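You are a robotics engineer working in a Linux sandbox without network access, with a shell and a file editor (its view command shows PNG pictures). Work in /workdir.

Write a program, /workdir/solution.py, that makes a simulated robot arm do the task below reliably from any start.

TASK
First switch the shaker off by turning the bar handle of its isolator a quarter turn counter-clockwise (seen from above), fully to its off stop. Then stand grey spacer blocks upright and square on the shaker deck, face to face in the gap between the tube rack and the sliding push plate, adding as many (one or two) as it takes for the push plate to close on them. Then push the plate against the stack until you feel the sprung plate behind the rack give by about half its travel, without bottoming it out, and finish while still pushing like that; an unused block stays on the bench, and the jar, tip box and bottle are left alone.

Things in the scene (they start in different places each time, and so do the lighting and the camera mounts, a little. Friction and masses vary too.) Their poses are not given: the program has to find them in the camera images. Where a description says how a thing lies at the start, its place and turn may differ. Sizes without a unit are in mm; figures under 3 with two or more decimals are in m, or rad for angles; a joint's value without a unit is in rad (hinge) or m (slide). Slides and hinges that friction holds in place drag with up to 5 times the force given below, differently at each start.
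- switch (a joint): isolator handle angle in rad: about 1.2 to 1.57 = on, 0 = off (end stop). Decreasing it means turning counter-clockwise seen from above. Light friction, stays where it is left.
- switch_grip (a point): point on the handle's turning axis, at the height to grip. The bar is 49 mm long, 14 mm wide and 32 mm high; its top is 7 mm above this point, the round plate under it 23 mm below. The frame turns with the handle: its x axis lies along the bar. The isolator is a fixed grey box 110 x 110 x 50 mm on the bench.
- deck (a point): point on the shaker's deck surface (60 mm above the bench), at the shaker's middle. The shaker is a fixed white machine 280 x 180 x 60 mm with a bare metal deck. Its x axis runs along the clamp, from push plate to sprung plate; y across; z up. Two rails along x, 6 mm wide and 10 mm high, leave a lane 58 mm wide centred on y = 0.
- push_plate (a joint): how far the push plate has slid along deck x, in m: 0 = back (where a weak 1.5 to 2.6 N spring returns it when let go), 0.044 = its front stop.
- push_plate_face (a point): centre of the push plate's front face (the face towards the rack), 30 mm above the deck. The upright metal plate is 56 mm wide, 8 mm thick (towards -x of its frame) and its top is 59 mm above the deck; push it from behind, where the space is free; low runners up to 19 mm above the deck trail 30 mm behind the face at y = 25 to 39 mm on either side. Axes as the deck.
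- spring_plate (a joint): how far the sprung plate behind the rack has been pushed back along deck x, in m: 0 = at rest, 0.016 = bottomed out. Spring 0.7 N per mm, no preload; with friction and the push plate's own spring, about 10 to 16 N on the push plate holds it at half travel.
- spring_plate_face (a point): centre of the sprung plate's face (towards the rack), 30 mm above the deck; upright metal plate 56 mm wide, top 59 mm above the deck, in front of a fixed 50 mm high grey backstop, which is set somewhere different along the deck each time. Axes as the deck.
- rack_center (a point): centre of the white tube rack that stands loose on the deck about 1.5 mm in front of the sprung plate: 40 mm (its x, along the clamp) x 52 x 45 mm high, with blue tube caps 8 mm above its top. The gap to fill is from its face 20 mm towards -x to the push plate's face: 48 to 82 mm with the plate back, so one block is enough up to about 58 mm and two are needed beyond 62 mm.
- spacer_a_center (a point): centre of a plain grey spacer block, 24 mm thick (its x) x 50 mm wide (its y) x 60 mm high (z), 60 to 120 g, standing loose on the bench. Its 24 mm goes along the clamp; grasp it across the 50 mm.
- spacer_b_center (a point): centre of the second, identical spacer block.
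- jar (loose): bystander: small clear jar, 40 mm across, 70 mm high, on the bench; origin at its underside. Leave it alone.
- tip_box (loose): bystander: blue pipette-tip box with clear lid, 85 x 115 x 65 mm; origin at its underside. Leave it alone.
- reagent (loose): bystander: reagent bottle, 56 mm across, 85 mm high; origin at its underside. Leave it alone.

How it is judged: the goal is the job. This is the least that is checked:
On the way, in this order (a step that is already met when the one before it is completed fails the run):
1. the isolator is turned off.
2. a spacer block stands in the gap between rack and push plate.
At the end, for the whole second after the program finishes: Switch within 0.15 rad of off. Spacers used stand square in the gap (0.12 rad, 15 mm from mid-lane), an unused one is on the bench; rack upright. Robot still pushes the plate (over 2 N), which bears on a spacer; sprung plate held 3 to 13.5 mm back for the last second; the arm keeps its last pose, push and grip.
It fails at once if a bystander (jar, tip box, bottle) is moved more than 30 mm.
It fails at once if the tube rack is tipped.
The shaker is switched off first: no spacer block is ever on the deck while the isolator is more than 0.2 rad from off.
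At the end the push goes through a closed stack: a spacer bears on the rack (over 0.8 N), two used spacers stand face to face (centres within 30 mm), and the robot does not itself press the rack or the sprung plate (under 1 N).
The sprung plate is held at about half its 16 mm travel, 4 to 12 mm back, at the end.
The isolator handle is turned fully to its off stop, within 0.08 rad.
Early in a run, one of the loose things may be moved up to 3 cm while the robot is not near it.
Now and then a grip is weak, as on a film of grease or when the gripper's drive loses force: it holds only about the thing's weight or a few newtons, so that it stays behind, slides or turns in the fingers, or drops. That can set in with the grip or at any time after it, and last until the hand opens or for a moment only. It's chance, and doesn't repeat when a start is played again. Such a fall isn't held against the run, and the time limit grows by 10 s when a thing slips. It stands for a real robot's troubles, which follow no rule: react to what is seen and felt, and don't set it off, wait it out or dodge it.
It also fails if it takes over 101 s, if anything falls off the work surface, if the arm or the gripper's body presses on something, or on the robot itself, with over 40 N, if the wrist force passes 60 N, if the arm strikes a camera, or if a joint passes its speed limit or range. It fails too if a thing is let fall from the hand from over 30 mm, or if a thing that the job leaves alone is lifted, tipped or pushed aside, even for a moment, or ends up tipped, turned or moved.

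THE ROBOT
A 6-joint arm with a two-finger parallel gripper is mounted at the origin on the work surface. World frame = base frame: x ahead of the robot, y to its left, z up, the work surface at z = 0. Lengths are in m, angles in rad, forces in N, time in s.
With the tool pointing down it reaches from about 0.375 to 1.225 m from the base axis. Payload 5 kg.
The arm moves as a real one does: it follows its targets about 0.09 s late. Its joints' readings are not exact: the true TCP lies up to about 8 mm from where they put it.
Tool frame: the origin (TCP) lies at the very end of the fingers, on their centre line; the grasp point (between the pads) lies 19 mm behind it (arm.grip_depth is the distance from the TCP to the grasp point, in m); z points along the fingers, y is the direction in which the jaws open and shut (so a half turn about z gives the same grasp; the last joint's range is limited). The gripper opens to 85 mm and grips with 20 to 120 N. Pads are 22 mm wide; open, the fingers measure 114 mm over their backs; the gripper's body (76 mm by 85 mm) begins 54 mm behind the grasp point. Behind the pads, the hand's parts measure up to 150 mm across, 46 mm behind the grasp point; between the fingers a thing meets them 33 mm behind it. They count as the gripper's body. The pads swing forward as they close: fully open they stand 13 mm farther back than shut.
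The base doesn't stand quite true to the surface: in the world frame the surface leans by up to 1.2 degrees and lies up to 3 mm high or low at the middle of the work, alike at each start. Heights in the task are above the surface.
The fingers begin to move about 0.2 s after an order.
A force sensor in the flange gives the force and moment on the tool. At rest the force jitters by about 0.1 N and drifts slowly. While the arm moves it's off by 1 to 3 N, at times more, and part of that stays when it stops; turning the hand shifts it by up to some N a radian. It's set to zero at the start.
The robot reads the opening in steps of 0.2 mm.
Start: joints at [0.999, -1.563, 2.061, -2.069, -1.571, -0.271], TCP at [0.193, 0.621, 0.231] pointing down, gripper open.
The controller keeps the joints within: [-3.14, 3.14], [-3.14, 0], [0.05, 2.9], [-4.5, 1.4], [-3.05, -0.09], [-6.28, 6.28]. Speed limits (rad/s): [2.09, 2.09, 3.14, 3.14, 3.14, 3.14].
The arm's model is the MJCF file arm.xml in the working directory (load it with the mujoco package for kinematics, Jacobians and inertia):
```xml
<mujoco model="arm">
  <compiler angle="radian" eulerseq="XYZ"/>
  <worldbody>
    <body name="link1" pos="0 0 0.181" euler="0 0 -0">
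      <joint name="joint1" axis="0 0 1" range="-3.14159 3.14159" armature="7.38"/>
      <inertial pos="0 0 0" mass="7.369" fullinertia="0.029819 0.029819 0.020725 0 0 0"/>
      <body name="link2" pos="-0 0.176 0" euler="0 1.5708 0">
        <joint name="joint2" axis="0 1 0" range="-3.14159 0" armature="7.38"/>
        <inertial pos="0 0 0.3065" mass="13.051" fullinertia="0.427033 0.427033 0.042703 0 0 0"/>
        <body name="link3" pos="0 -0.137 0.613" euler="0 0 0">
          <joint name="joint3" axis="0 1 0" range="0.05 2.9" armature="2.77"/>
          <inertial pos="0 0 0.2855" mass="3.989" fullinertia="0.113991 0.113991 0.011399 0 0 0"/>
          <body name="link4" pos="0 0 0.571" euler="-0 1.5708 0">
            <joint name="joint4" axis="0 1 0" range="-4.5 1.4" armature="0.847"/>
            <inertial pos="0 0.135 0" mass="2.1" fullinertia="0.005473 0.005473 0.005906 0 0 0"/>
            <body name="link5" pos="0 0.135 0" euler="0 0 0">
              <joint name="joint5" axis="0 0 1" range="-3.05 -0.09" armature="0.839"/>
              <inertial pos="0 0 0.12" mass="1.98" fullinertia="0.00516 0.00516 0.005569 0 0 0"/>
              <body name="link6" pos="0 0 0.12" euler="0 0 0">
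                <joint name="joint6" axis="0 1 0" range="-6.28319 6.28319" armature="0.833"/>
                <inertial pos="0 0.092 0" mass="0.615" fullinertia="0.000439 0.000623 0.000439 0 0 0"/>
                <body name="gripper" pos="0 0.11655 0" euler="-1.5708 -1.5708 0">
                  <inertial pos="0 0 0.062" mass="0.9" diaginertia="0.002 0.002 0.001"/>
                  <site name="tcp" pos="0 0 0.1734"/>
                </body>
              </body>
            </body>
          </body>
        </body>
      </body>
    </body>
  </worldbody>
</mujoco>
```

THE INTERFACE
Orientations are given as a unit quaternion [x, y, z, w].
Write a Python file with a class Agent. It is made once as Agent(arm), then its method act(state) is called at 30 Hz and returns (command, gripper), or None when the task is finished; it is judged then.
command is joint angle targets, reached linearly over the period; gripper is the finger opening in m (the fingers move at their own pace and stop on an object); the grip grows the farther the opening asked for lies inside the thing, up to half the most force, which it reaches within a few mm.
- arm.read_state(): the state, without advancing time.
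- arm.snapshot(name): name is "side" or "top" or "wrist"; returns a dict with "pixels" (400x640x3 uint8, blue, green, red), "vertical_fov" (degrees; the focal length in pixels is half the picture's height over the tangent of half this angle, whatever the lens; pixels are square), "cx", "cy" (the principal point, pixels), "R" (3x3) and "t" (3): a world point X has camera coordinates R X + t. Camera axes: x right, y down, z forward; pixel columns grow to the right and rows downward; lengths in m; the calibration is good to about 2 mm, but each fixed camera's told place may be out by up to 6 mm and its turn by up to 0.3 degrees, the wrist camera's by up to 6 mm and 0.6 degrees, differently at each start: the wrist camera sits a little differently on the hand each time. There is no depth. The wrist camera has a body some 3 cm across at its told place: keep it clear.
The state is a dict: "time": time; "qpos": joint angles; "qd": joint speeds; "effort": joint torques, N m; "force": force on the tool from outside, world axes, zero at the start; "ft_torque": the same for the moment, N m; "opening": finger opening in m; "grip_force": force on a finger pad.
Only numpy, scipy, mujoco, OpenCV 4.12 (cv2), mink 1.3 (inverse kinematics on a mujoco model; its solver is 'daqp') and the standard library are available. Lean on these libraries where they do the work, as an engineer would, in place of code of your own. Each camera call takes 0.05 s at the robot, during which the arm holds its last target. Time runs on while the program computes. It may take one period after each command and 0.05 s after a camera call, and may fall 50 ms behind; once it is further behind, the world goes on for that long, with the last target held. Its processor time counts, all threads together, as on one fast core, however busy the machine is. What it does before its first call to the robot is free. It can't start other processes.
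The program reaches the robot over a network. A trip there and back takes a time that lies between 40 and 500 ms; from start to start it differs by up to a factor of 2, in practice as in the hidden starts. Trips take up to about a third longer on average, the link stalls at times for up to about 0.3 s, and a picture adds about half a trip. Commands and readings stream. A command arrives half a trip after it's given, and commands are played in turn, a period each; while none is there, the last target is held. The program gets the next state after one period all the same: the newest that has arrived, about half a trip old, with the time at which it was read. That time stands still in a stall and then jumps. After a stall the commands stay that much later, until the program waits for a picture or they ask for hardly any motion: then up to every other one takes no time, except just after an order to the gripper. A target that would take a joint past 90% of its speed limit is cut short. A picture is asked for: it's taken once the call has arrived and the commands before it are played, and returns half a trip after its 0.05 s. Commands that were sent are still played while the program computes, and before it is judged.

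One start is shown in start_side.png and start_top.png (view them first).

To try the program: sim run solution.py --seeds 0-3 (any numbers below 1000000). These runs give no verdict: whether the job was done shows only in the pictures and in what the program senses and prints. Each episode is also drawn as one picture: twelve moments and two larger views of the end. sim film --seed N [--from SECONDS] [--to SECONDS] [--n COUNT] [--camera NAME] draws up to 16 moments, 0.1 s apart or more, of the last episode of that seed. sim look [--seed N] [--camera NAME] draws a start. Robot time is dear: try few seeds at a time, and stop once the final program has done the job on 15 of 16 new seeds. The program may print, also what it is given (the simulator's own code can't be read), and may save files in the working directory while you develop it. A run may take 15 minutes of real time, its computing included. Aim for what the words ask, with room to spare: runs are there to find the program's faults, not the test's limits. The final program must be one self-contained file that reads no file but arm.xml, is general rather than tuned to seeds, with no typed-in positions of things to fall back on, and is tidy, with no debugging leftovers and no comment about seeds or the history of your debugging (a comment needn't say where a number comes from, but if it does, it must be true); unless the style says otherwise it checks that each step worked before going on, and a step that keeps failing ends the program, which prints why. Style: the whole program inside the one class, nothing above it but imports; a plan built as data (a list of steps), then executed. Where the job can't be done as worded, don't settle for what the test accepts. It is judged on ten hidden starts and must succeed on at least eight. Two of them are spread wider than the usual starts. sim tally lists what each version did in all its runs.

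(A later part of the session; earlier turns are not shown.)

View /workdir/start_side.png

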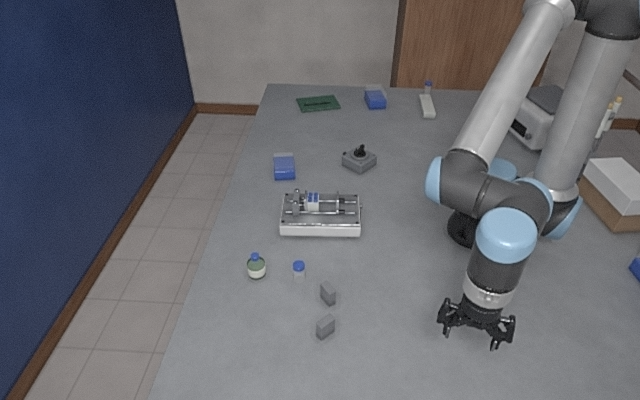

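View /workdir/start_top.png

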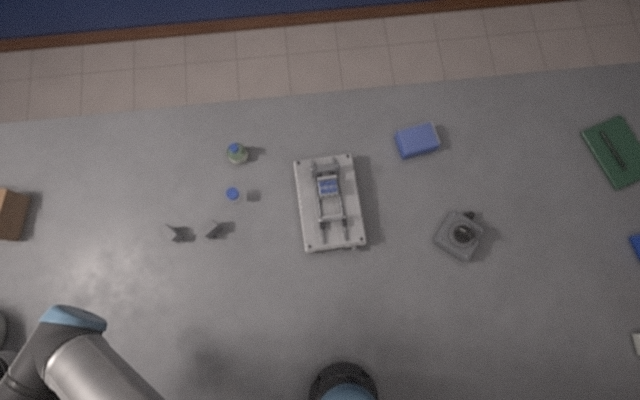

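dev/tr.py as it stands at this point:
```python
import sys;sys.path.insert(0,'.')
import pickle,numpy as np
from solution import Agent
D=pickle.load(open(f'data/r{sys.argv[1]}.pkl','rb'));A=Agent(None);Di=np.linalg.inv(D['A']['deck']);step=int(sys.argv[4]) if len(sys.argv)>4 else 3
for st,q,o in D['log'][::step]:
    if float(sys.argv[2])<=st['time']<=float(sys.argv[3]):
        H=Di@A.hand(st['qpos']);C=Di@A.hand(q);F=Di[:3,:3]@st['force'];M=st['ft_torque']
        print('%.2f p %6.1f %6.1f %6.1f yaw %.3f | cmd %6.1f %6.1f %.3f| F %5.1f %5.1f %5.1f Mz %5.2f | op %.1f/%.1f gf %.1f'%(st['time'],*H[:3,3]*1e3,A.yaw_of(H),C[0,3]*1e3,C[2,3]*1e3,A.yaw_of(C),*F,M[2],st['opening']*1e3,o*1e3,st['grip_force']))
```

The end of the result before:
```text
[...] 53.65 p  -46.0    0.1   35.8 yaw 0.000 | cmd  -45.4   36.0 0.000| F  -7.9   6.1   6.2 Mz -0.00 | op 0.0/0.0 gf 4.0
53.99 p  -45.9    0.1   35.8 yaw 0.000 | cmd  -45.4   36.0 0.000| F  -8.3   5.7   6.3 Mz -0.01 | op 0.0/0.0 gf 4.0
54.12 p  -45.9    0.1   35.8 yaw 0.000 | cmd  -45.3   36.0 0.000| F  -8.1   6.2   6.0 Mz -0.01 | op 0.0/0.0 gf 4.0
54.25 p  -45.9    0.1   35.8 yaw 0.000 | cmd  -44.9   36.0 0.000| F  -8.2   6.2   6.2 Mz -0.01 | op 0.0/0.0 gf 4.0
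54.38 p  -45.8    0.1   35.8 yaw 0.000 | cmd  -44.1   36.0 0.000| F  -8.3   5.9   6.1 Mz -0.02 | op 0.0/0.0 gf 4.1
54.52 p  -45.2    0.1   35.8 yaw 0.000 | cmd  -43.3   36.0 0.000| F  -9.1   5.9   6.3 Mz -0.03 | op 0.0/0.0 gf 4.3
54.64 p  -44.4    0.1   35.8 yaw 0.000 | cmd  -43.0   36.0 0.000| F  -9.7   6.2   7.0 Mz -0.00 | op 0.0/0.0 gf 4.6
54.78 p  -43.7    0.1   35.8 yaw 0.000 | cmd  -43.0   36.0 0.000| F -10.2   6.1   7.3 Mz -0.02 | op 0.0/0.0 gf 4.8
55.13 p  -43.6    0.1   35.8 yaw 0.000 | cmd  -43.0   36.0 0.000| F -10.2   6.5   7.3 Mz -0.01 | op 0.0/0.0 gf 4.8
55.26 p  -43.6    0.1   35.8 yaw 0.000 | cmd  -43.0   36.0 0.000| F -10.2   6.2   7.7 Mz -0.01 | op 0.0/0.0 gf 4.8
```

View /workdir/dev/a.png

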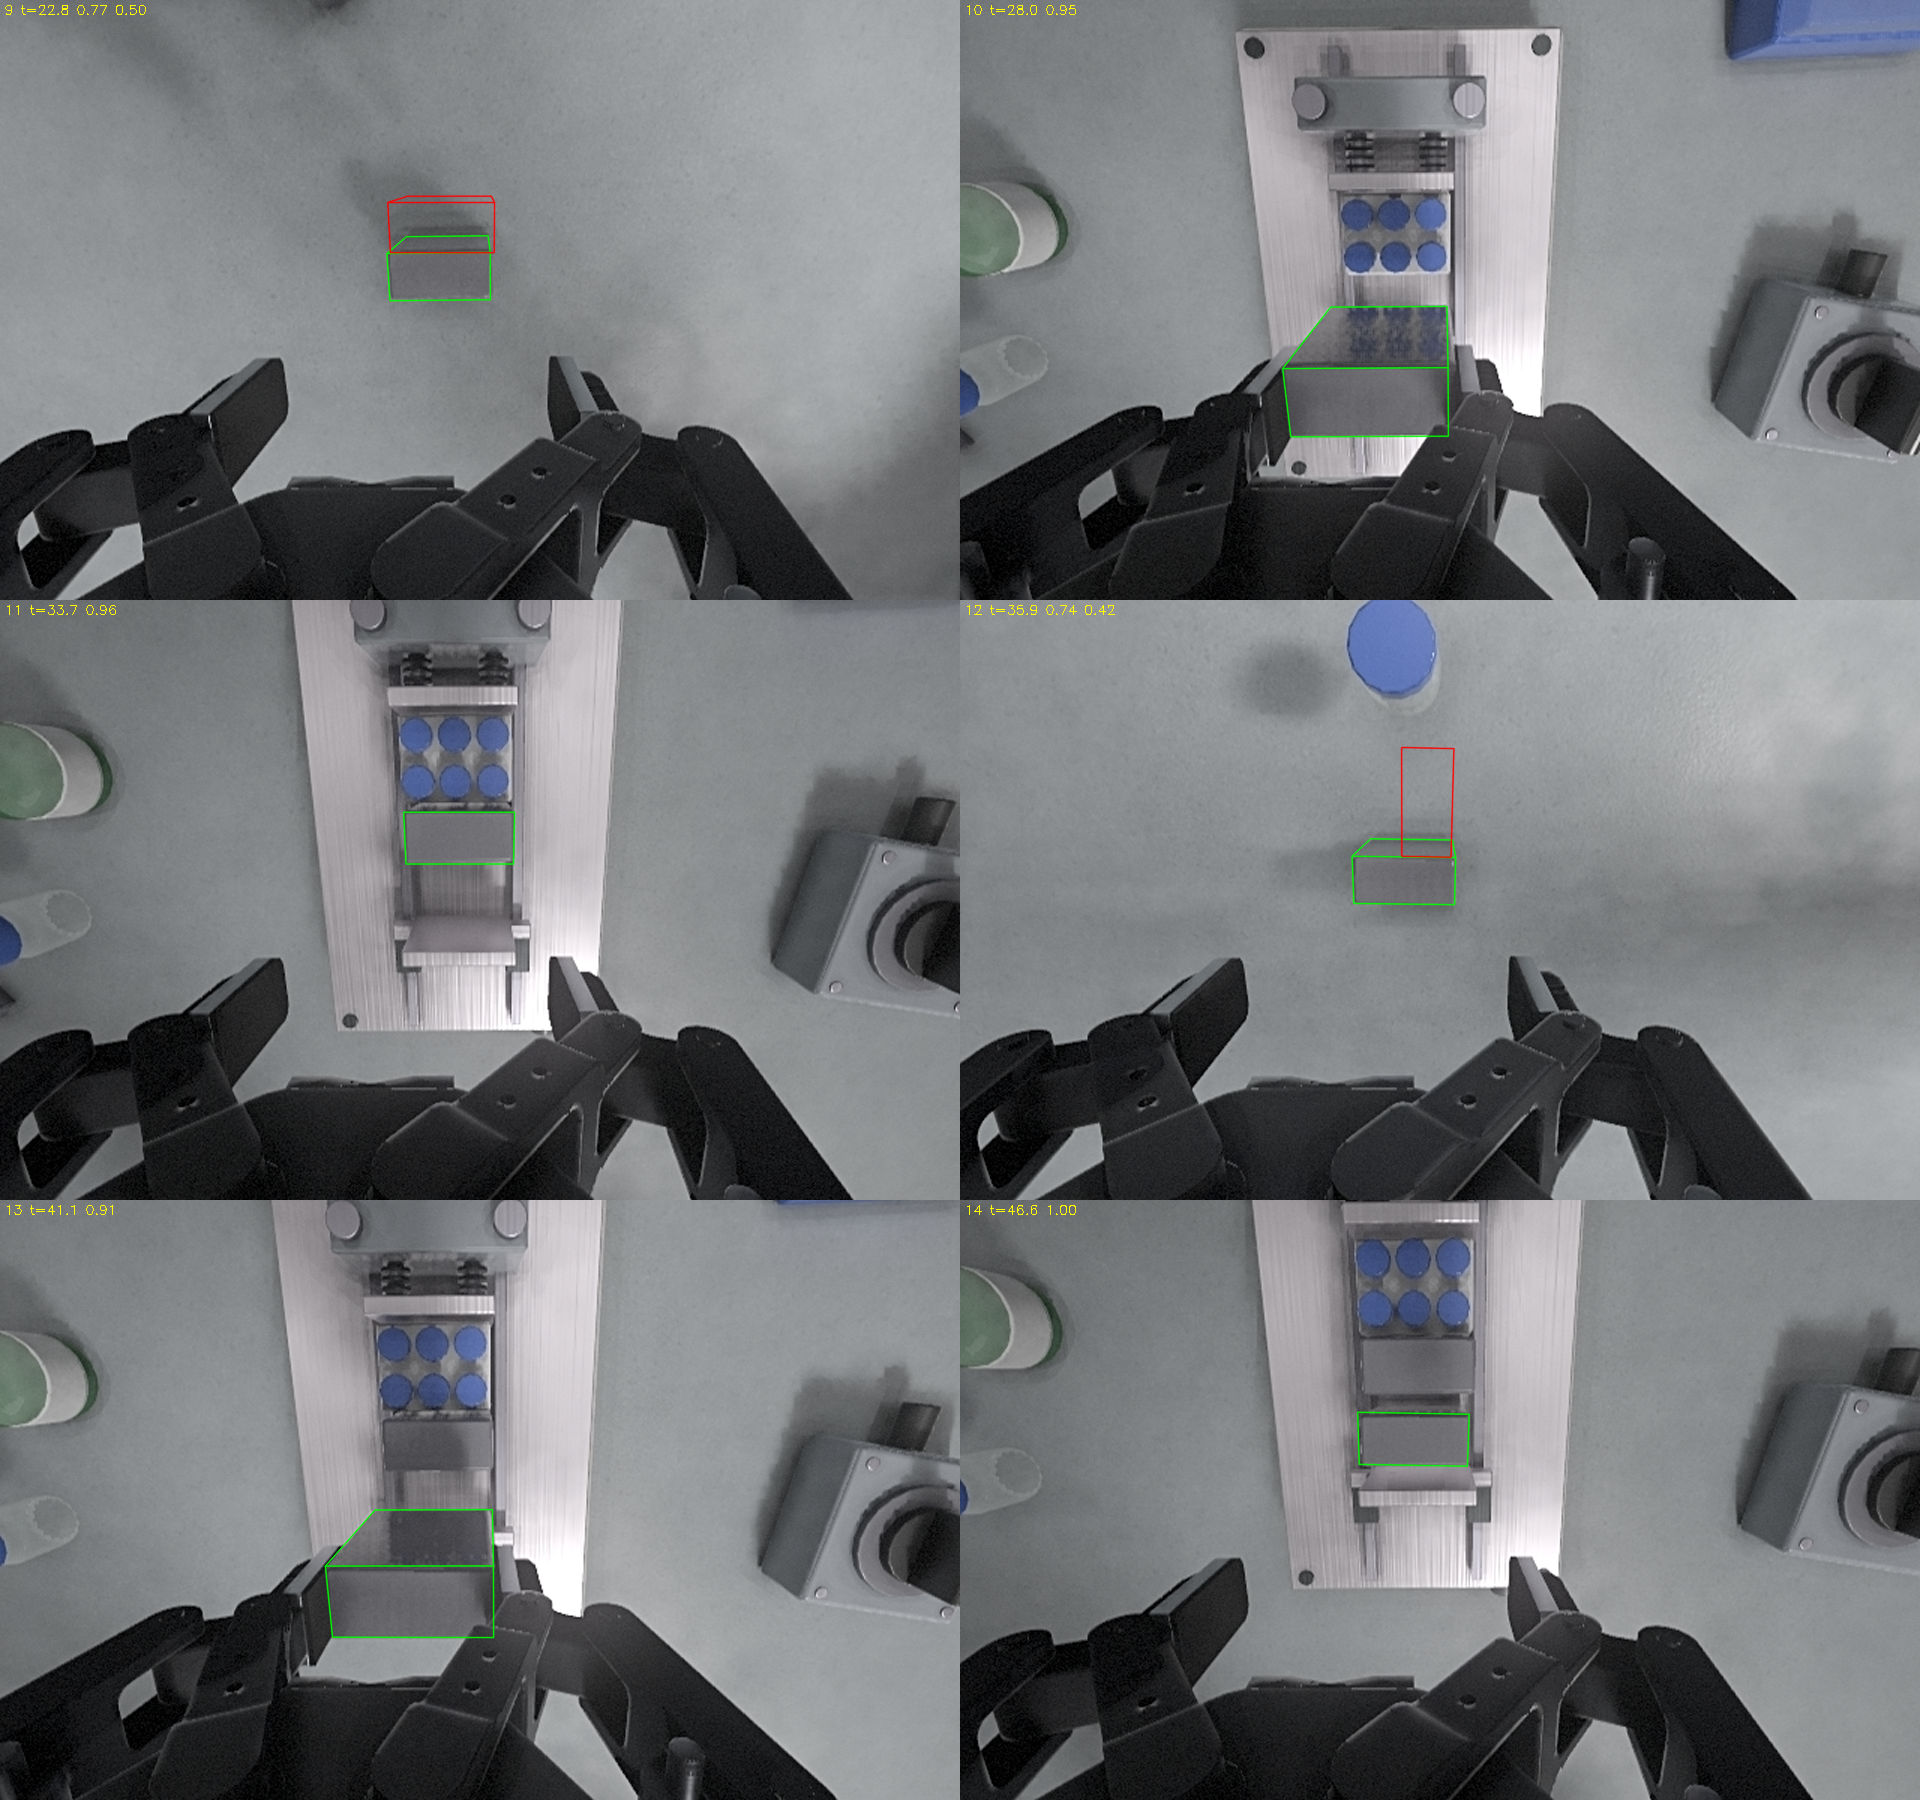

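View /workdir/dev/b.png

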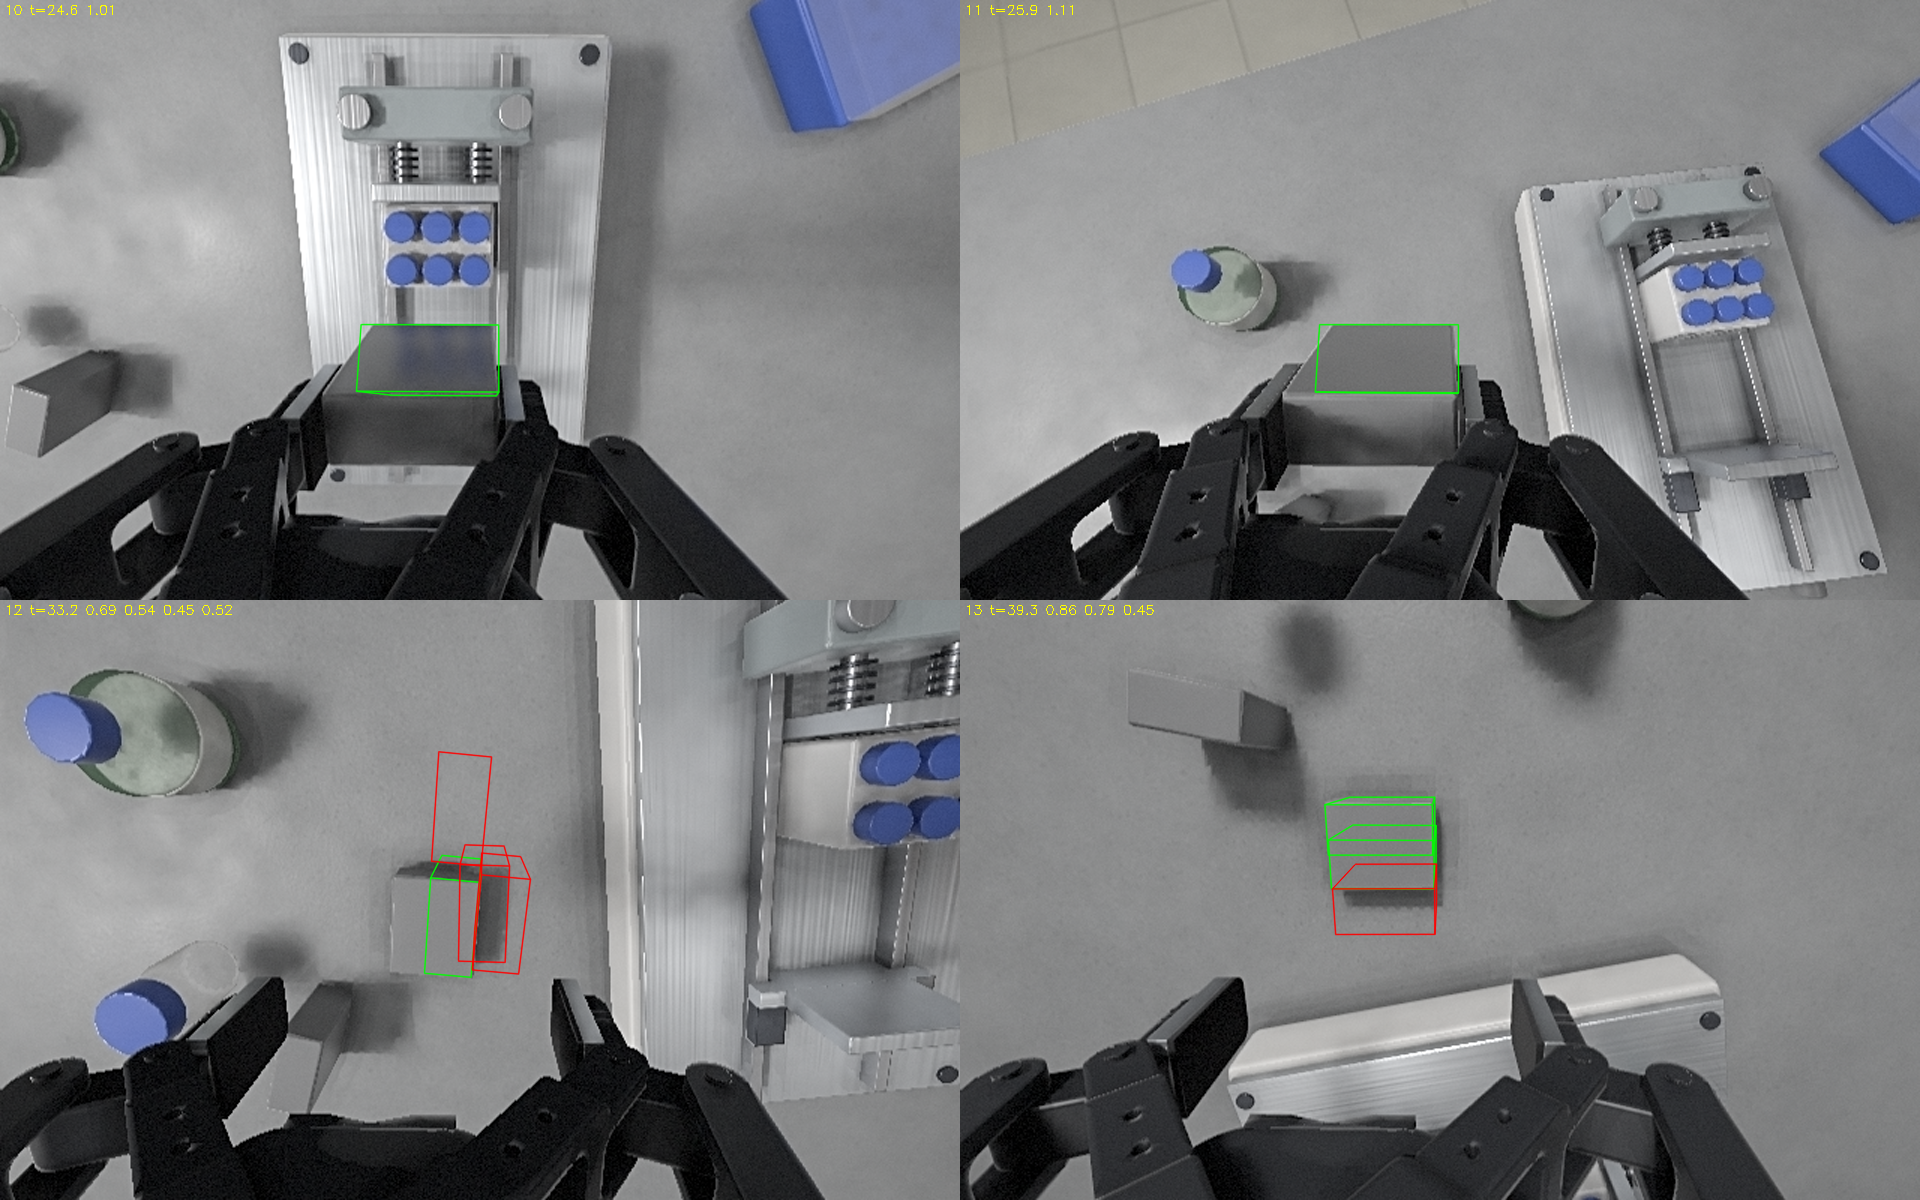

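```bash
cd /workdir; python dev/tr.py 4 9.8 18.5 6;  python dev/tr.py 1 29.5 31.3 3; python dev/tr.py 3 22.8 24.5 3
```

```text
9.82 p  -75.2 -298.6   14.6 yaw -1.724 | cmd  -75.2   14.5 -1.724| F   5.6   4.4  -0.0 Mz -0.08 | op 40.1/12.0 gf 0.0
10.03 p  -75.2 -298.6   14.5 yaw -1.724 | cmd  -75.2   14.5 -1.724| F   5.2   4.8   0.4 Mz -0.08 | op 37.5/12.0 gf 0.0
10.22 p  -75.0 -298.7   14.6 yaw -1.724 | cmd  -75.2   14.5 -1.724| F   6.6   6.4   2.4 Mz  0.04 | op 13.0/12.0 gf 45.6
10.42 p  -74.9 -298.7   14.7 yaw -1.724 | cmd  -75.2   14.5 -1.723| F   6.9   6.2   1.7 Mz  0.03 | op 13.0/12.0 gf 45.9
10.62 p  -74.9 -298.7   14.7 yaw -1.723 | cmd  -75.2   14.5 -1.694| F   6.9   6.0   1.7 Mz -0.03 | op 13.0/12.0 gf 45.8
10.82 p  -75.0 -298.7   14.6 yaw -1.701 | cmd  -75.2   14.5 -1.605| F   7.0   5.8   1.3 Mz -0.25 | op 13.0/12.0 gf 45.8
11.02 p  -74.9 -298.7   14.6 yaw -1.623 | cmd  -75.2   14.5 -1.448| F   7.5   6.0   1.4 Mz -0.26 | op 13.0/12.0 gf 45.8
11.22 p  -74.9 -298.7   14.6 yaw -1.477 | cmd  -75.2   14.5 -1.235| F   7.5   5.9  -0.2 Mz -0.28 | op 13.0/12.0 gf 45.7
11.43 p  -74.8 -298.7   14.7 yaw -1.263 | cmd  -75.2   14.5 -0.990| F   9.5   6.4  -2.9 Mz -0.29 | op 13.0/12.0 gf 45.5
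11.62 p  -74.7 -298.7   14.7 yaw -1.021 | cmd  -75.2   14.5 -0.745| F  10.8   6.4  -4.9 Mz -0.27 | op 13.0/12.0 gf 45.4
11.82 p  -74.7 -298.7   14.7 yaw -0.786 | cmd  -75.2   14.5 -0.531| F  11.9   7.4  -4.8 Mz -0.28 | op 13.0/12.0 gf 45.4
12.03 p  -74.6 -298.6   14.7 yaw -0.558 | cmd  -75.2   14.5 -0.374| F  12.0   7.5  -4.7 Mz -0.29 | op 13.0/12.0 gf 45.3
12.22 p  -74.6 -298.6   14.7 yaw -0.393 | cmd  -75.2   14.5 -0.285| F  11.4   8.6  -5.5 Mz -0.26 | op 13.0/12.0 gf 45.4
12.42 p  -74.6 -298.6   14.7 yaw -0.298 | cmd  -75.2   14.5 -0.256| F  11.1   8.9  -4.6 Mz -0.25 | op 13.0/12.0 gf 45.4
12.62 p  -74.6 -298.6   14.7 yaw -0.260 | cmd  -75.2   14.5 -0.255| F  11.4   9.5  -4.4 Mz -0.24 | op 13.0/12.0 gf 45.4
12.82 p  -74.6 -298.5   14.7 yaw -0.255 | cmd  -75.2   14.5 -0.255| F  11.3   9.1  -4.3 Mz -0.23 | op 13.0/12.0 gf 45.4
13.03 p  -74.6 -298.6   14.7 yaw -0.255 | cmd  -75.2   14.5 -0.255| F  11.3   9.0  -4.1 Mz -0.24 | op 13.0/12.0 gf 45.4
13.22 p  -74.6 -298.6   14.7 yaw -0.255 | cmd  -75.2   14.5 -0.255| F  11.3   9.1  -4.4 Mz -0.24 | op 13.0/12.0 gf 45.4
13.42 p  -74.6 -298.6   14.7 yaw -0.255 | cmd  -75.2   14.5 -0.255| F  11.1   9.3  -4.3 Mz -0.25 | op 13.0/12.0 gf 45.4
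13.62 p  -74.6 -298.6   14.7 yaw -0.255 | cmd  -75.2   14.5 -0.255| F  11.4   9.3  -4.3 Mz -0.25 | op 13.0/12.0 gf 45.4
13.82 p  -74.6 -298.6   14.7 yaw -0.255 | cmd  -75.2   14.5 -0.255| F  11.1   9.2  -4.4 Mz -0.26 | op 13.0/12.0 gf 45.4
14.02 p  -74.6 -298.6   14.7 yaw -0.255 | cmd  -75.2   14.5 -0.255| F  11.4   9.1  -4.1 Mz -0.23 | op 13.0/12.0 gf 45.4
14.22 p  -74.6 -298.6   14.7 yaw -0.255 | cmd  -75.2   14.5 -0.255| F  11.6   9.2  -4.3 Mz -0.24 | op 13.0/12.0 gf 45.4
14.43 p  -74.6 -298.5   14.7 yaw -0.255 | cmd  -75.2   14.5 -0.255| F  11.2   9.0  -4.0 Mz -0.23 | op 13.0/12.0 gf 45.4
14.62 p  -74.6 -298.6   14.7 yaw -0.255 | cmd  -75.2   14.5 -0.245| F  11.3   9.1  -4.1 Mz -0.23 | op 13.0/12.0 gf 45.4
14.82 p  -74.6 -298.6   14.7 yaw -0.248 | cmd  -75.2   14.5 -0.215| F  11.5   8.8  -4.4 Mz -0.25 | op 13.0/12.0 gf 45.4
15.03 p  -74.6 -298.5   14.7 yaw -0.219 | cmd  -75.2   14.5 -0.185| F  11.9   8.4  -4.6 Mz -0.23 | op 13.0/12.0 gf 45.4
15.22 p  -74.6 -298.5   14.7 yaw -0.190 | cmd  -75.2   14.5 -0.155| F  11.4   9.2  -4.6 Mz -0.23 | op 13.0/12.0 gf 45.4
15.42 p  -74.6 -298.5   14.7 yaw -0.160 | cmd  -75.2   14.5 -0.135| F  11.6   9.6  -3.3 Mz -0.80 | op 13.0/12.0 gf 46.0
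15.62 p  -74.6 -298.5   14.7 yaw -0.137 | cmd  -75.2   14.5 -0.135| F  11.4  10.2  -3.1 Mz -1.35 | op 13.0/12.0 gf 52.6
15.81 p  -74.6 -298.5   14.7 yaw -0.136 | cmd  -75.2   14.5 -0.135| F  11.3  10.3  -2.7 Mz -1.39 | op 13.0/12.0 gf 53.2
15.98 p  -74.6 -298.5   14.7 yaw -0.135 | cmd  -75.2   14.5 -0.135| F  11.5  10.3  -2.8 Mz -1.38 | op 13.0/12.0 gf 53.2
16.23 p  -74.6 -298.5   14.7 yaw -0.135 | cmd  -75.2   14.5 -0.135| F  11.2  10.5  -2.7 Mz -1.38 | op 13.0/12.0 gf 53.2
16.43 p  -74.6 -298.5   14.7 yaw -0.135 | cmd  -75.2   14.5 -0.135| F  11.2  10.0  -2.9 Mz -1.38 | op 13.0/12.0 gf 53.2
16.62 p  -74.6 -298.5   14.7 yaw -0.135 | cmd  -75.2   14.5 -0.135| F  11.6  10.2  -2.8 Mz -1.38 | op 13.0/12.0 gf 53.2
16.82 p  -74.6 -298.5   14.7 yaw -0.135 | cmd  -75.2   14.5 -0.135| F  11.3  10.2  -2.8 Mz -1.38 | op 13.0/12.0 gf 53.2
17.02 p  -74.6 -298.5   14.7 yaw -0.135 | cmd  -75.2   14.5 -0.135| F  11.0  10.2  -2.9 Mz -1.36 | op 13.0/12.0 gf 53.2
17.23 p  -74.6 -298.5   14.7 yaw -0.135 | cmd  -75.2   14.5 -0.135| F  11.3  10.3  -3.1 Mz -1.40 | op 13.0/12.0 gf 53.2
17.43 p  -74.6 -298.5   14.7 yaw -0.135 | cmd  -75.2   14.5 -0.135| F  11.1  10.3  -3.0 Mz -1.39 | op 13.0/45.0 gf 53.2
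17.62 p  -74.6 -298.5   14.7 yaw -0.135 | cmd  -75.2   14.5 -0.135| F  11.7  10.2  -2.9 Mz -1.40 | op 13.0/45.0 gf 53.2
17.82 p  -75.2 -298.6   14.5 yaw -0.135 | cmd  -75.2   14.5 -0.135| F   0.5   5.0   0.3 Mz -0.05 | op 28.7/45.0 gf 0.0
18.02 p  -75.2 -298.7   14.5 yaw -0.135 | cmd  -75.2   22.6 -0.135| F   0.5   4.8   0.4 Mz -0.04 | op 45.0/85.0 gf 0.0
18.22 p  -75.5 -298.5   19.6 yaw -0.135 | cmd  -76.1   57.3 -0.135| F   0.6   4.3  -3.2 Mz -0.04 | op 45.0/85.0 gf 0.0
18.42 p  -75.7 -298.7   51.8 yaw -0.135 | cmd  -94.8   83.2 -0.135| F   0.5   3.3   0.7 Mz -0.05 | op 70.1/85.0 gf 0.0
29.57 p  -64.4  279.2  -28.4 yaw 1.031 | cmd  -64.4  -28.4 1.031| F   0.4   0.3   1.0 Mz -0.00 | op 64.1/42.0 gf 0.0
29.68 p  -64.4  279.2  -28.5 yaw 1.031 | cmd  -64.4  -28.4 1.031| F   0.5   0.2   0.6 Mz  0.00 | op 64.1/42.0 gf 0.0
29.78 p  -64.4  279.2  -28.5 yaw 1.031 | cmd  -64.4  -28.4 1.031| F   0.8  -0.2   1.1 Mz -0.02 | op 50.8/42.0 gf 0.0
29.88 p  -64.0  279.2  -28.2 yaw 1.031 | cmd  -64.4  -28.4 1.031| F   0.8   0.7   4.6 Mz -0.00 | op 49.2/42.0 gf 63.1
29.98 p  -64.0  279.3  -28.2 yaw 1.031 | cmd  -64.4  -27.4 1.031| F   0.6  -0.5   2.5 Mz  0.00 | op 49.2/42.0 gf 62.7
30.08 p  -64.2  279.2  -28.3 yaw 1.031 | cmd  -64.4  -15.1 1.031| F   0.1   0.1  -0.3 Mz  0.01 | op 49.9/42.0 gf 13.7
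30.18 p  -64.6  279.2  -27.5 yaw 1.031 | cmd  -64.4   13.0 1.031| F   0.1   0.8  -1.6 Mz  0.01 | op 49.9/42.0 gf 6.6
30.27 p  -64.9  279.2  -19.6 yaw 1.031 | cmd  -64.4   50.4 1.031| F   0.8  -0.2  -3.1 Mz  0.00 | op 49.9/42.0 gf 5.1
30.38 p  -64.8  279.2    8.1 yaw 1.031 | cmd  -64.3   85.4 1.030| F   0.9   1.5  -1.6 Mz  0.01 | op 45.0/42.0 gf 0.0
30.48 p  -64.2  279.2   43.5 yaw 1.031 | cmd  -63.3  107.5 1.010| F   1.6   0.2   0.2 Mz  0.00 | op 41.9/42.0 gf 0.0
30.58 p  -63.7  278.8   78.8 yaw 1.029 | cmd  -60.2  113.9 0.950| F   1.5   0.1   2.5 Mz  0.00 | op 41.9/42.0 gf 0.0
30.68 p  -62.6  274.2  103.4 yaw 1.012 | cmd  -54.7  114.0 0.843| F   0.3   2.4   2.7 Mz  0.00 | op 41.9/42.0 gf 0.0
30.77 p  -60.3  261.3  112.6 yaw 0.964 | cmd  -47.2  114.0 0.698| F  -3.8   2.9   2.0 Mz  0.02 | op 41.9/42.0 gf 0.0
30.88 p  -55.7  235.7  114.1 yaw 0.869 | cmd  -38.6  114.0 0.529| F  -2.7   2.3  -0.3 Mz  0.01 | op 41.9/42.0 gf 0.0
30.98 p  -48.8  199.0  114.1 yaw 0.734 | cmd  -29.8  114.0 0.359| F  -0.4  -0.3  -1.6 Mz  0.01 | op 41.9/42.0 gf 0.0
31.08 p  -39.5  151.4  114.1 yaw 0.558 | cmd  -22.1  114.0 0.209| F   0.4  -0.4  -0.9 Mz  0.02 | op 41.9/42.0 gf 0.0
31.18 p  -31.5  109.4  114.0 yaw 0.403 | cmd  -16.2  114.0 0.095| F  -2.5   0.3   0.9 Mz -0.01 | op 41.9/42.0 gf 0.0
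31.28 p  -23.0   64.1  114.1 yaw 0.237 | cmd  -12.7  114.0 0.027| F  -1.6  -0.3   0.9 Mz -0.02 | op 41.9/42.0 gf 0.0
22.87 p -111.5  515.7  -28.8 yaw -0.905 | cmd -111.5  -28.8 -0.905| F  -0.9  -2.4  -0.5 Mz -0.02 | op 59.4/42.0 gf 0.0
22.96 p -111.1  515.9  -28.4 yaw -0.905 | cmd -111.5  -28.8 -0.905| F   0.7  -0.9   0.5 Mz -0.01 | op 49.2/42.0 gf 63.1
23.06 p -111.2  515.9  -28.5 yaw -0.905 | cmd -111.5  -28.8 -0.905| F  -0.1  -2.0   3.7 Mz  0.02 | op 49.2/42.0 gf 63.7
23.17 p -111.2  515.9  -28.5 yaw -0.905 | cmd -111.5  -25.4 -0.905| F   0.3  -1.8   3.0 Mz -0.01 | op 49.2/42.0 gf 63.7
23.26 p -111.3  515.8  -28.6 yaw -0.905 | cmd -111.5   -7.8 -0.905| F   0.1  -2.0   0.8 Mz -0.02 | op 49.9/42.0 gf 7.0
23.36 p -111.6  515.7  -27.5 yaw -0.905 | cmd -111.5   24.4 -0.905| F   0.4  -2.8  -1.9 Mz -0.01 | op 49.9/42.0 gf 3.8
23.44 p -111.9  515.5  -20.0 yaw -0.905 | cmd -111.5   62.3 -0.905| F   0.3  -1.6  -4.1 Mz -0.01 | op 49.9/42.0 gf 3.0
23.56 p -111.9  515.4    7.5 yaw -0.905 | cmd -111.4   94.1 -0.905| F   0.3  -1.1  -2.6 Mz  0.00 | op 47.1/42.0 gf 0.0
23.66 p -111.4  515.7   42.9 yaw -0.905 | cmd -111.0  111.0 -0.899| F   0.3  -2.3  -0.2 Mz -0.02 | op 41.9/42.0 gf 0.0
23.77 p -111.0  515.9   80.9 yaw -0.905 | cmd -109.7  114.0 -0.885| F   0.2  -2.3   0.7 Mz -0.02 | op 41.9/42.0 gf 0.0
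23.86 p -110.5  514.4  103.2 yaw -0.902 | cmd -107.3  114.0 -0.860| F  -0.1  -0.4   1.0 Mz -0.02 | op 41.9/42.0 gf 0.0
23.97 p -109.7  508.1  113.3 yaw -0.891 | cmd -103.9  114.0 -0.821| F  -0.6  -1.2   0.5 Mz -0.01 | op 41.9/42.0 gf 0.0
24.05 p -108.5  498.5  114.1 yaw -0.874 | cmd  -99.2  114.0 -0.771| F   1.0  -0.3  -0.2 Mz -0.01 | op 41.9/42.0 gf 0.0
24.17 p -105.2  477.2  114.1 yaw -0.837 | cmd  -93.6  114.0 -0.708| F  -0.4  -1.8  -0.7 Mz -0.01 | op 41.9/42.0 gf 0.0
24.26 p -101.4  453.6  114.1 yaw -0.796 | cmd  -87.0  114.0 -0.636| F  -0.4   0.4  -0.9 Mz -0.02 | op 41.9/42.0 gf 0.0
24.37 p  -95.7  418.4  114.1 yaw -0.734 | cmd  -79.8  114.0 -0.557| F   0.3  -2.4  -0.8 Mz -0.03 | op 41.9/42.0 gf 0.0
24.45 p  -90.4  386.5  114.1 yaw -0.678 | cmd  -72.3  114.0 -0.474| F  -0.9  -2.8   0.4 Mz -0.02 | op 41.9/42.0 gf 0.0
```

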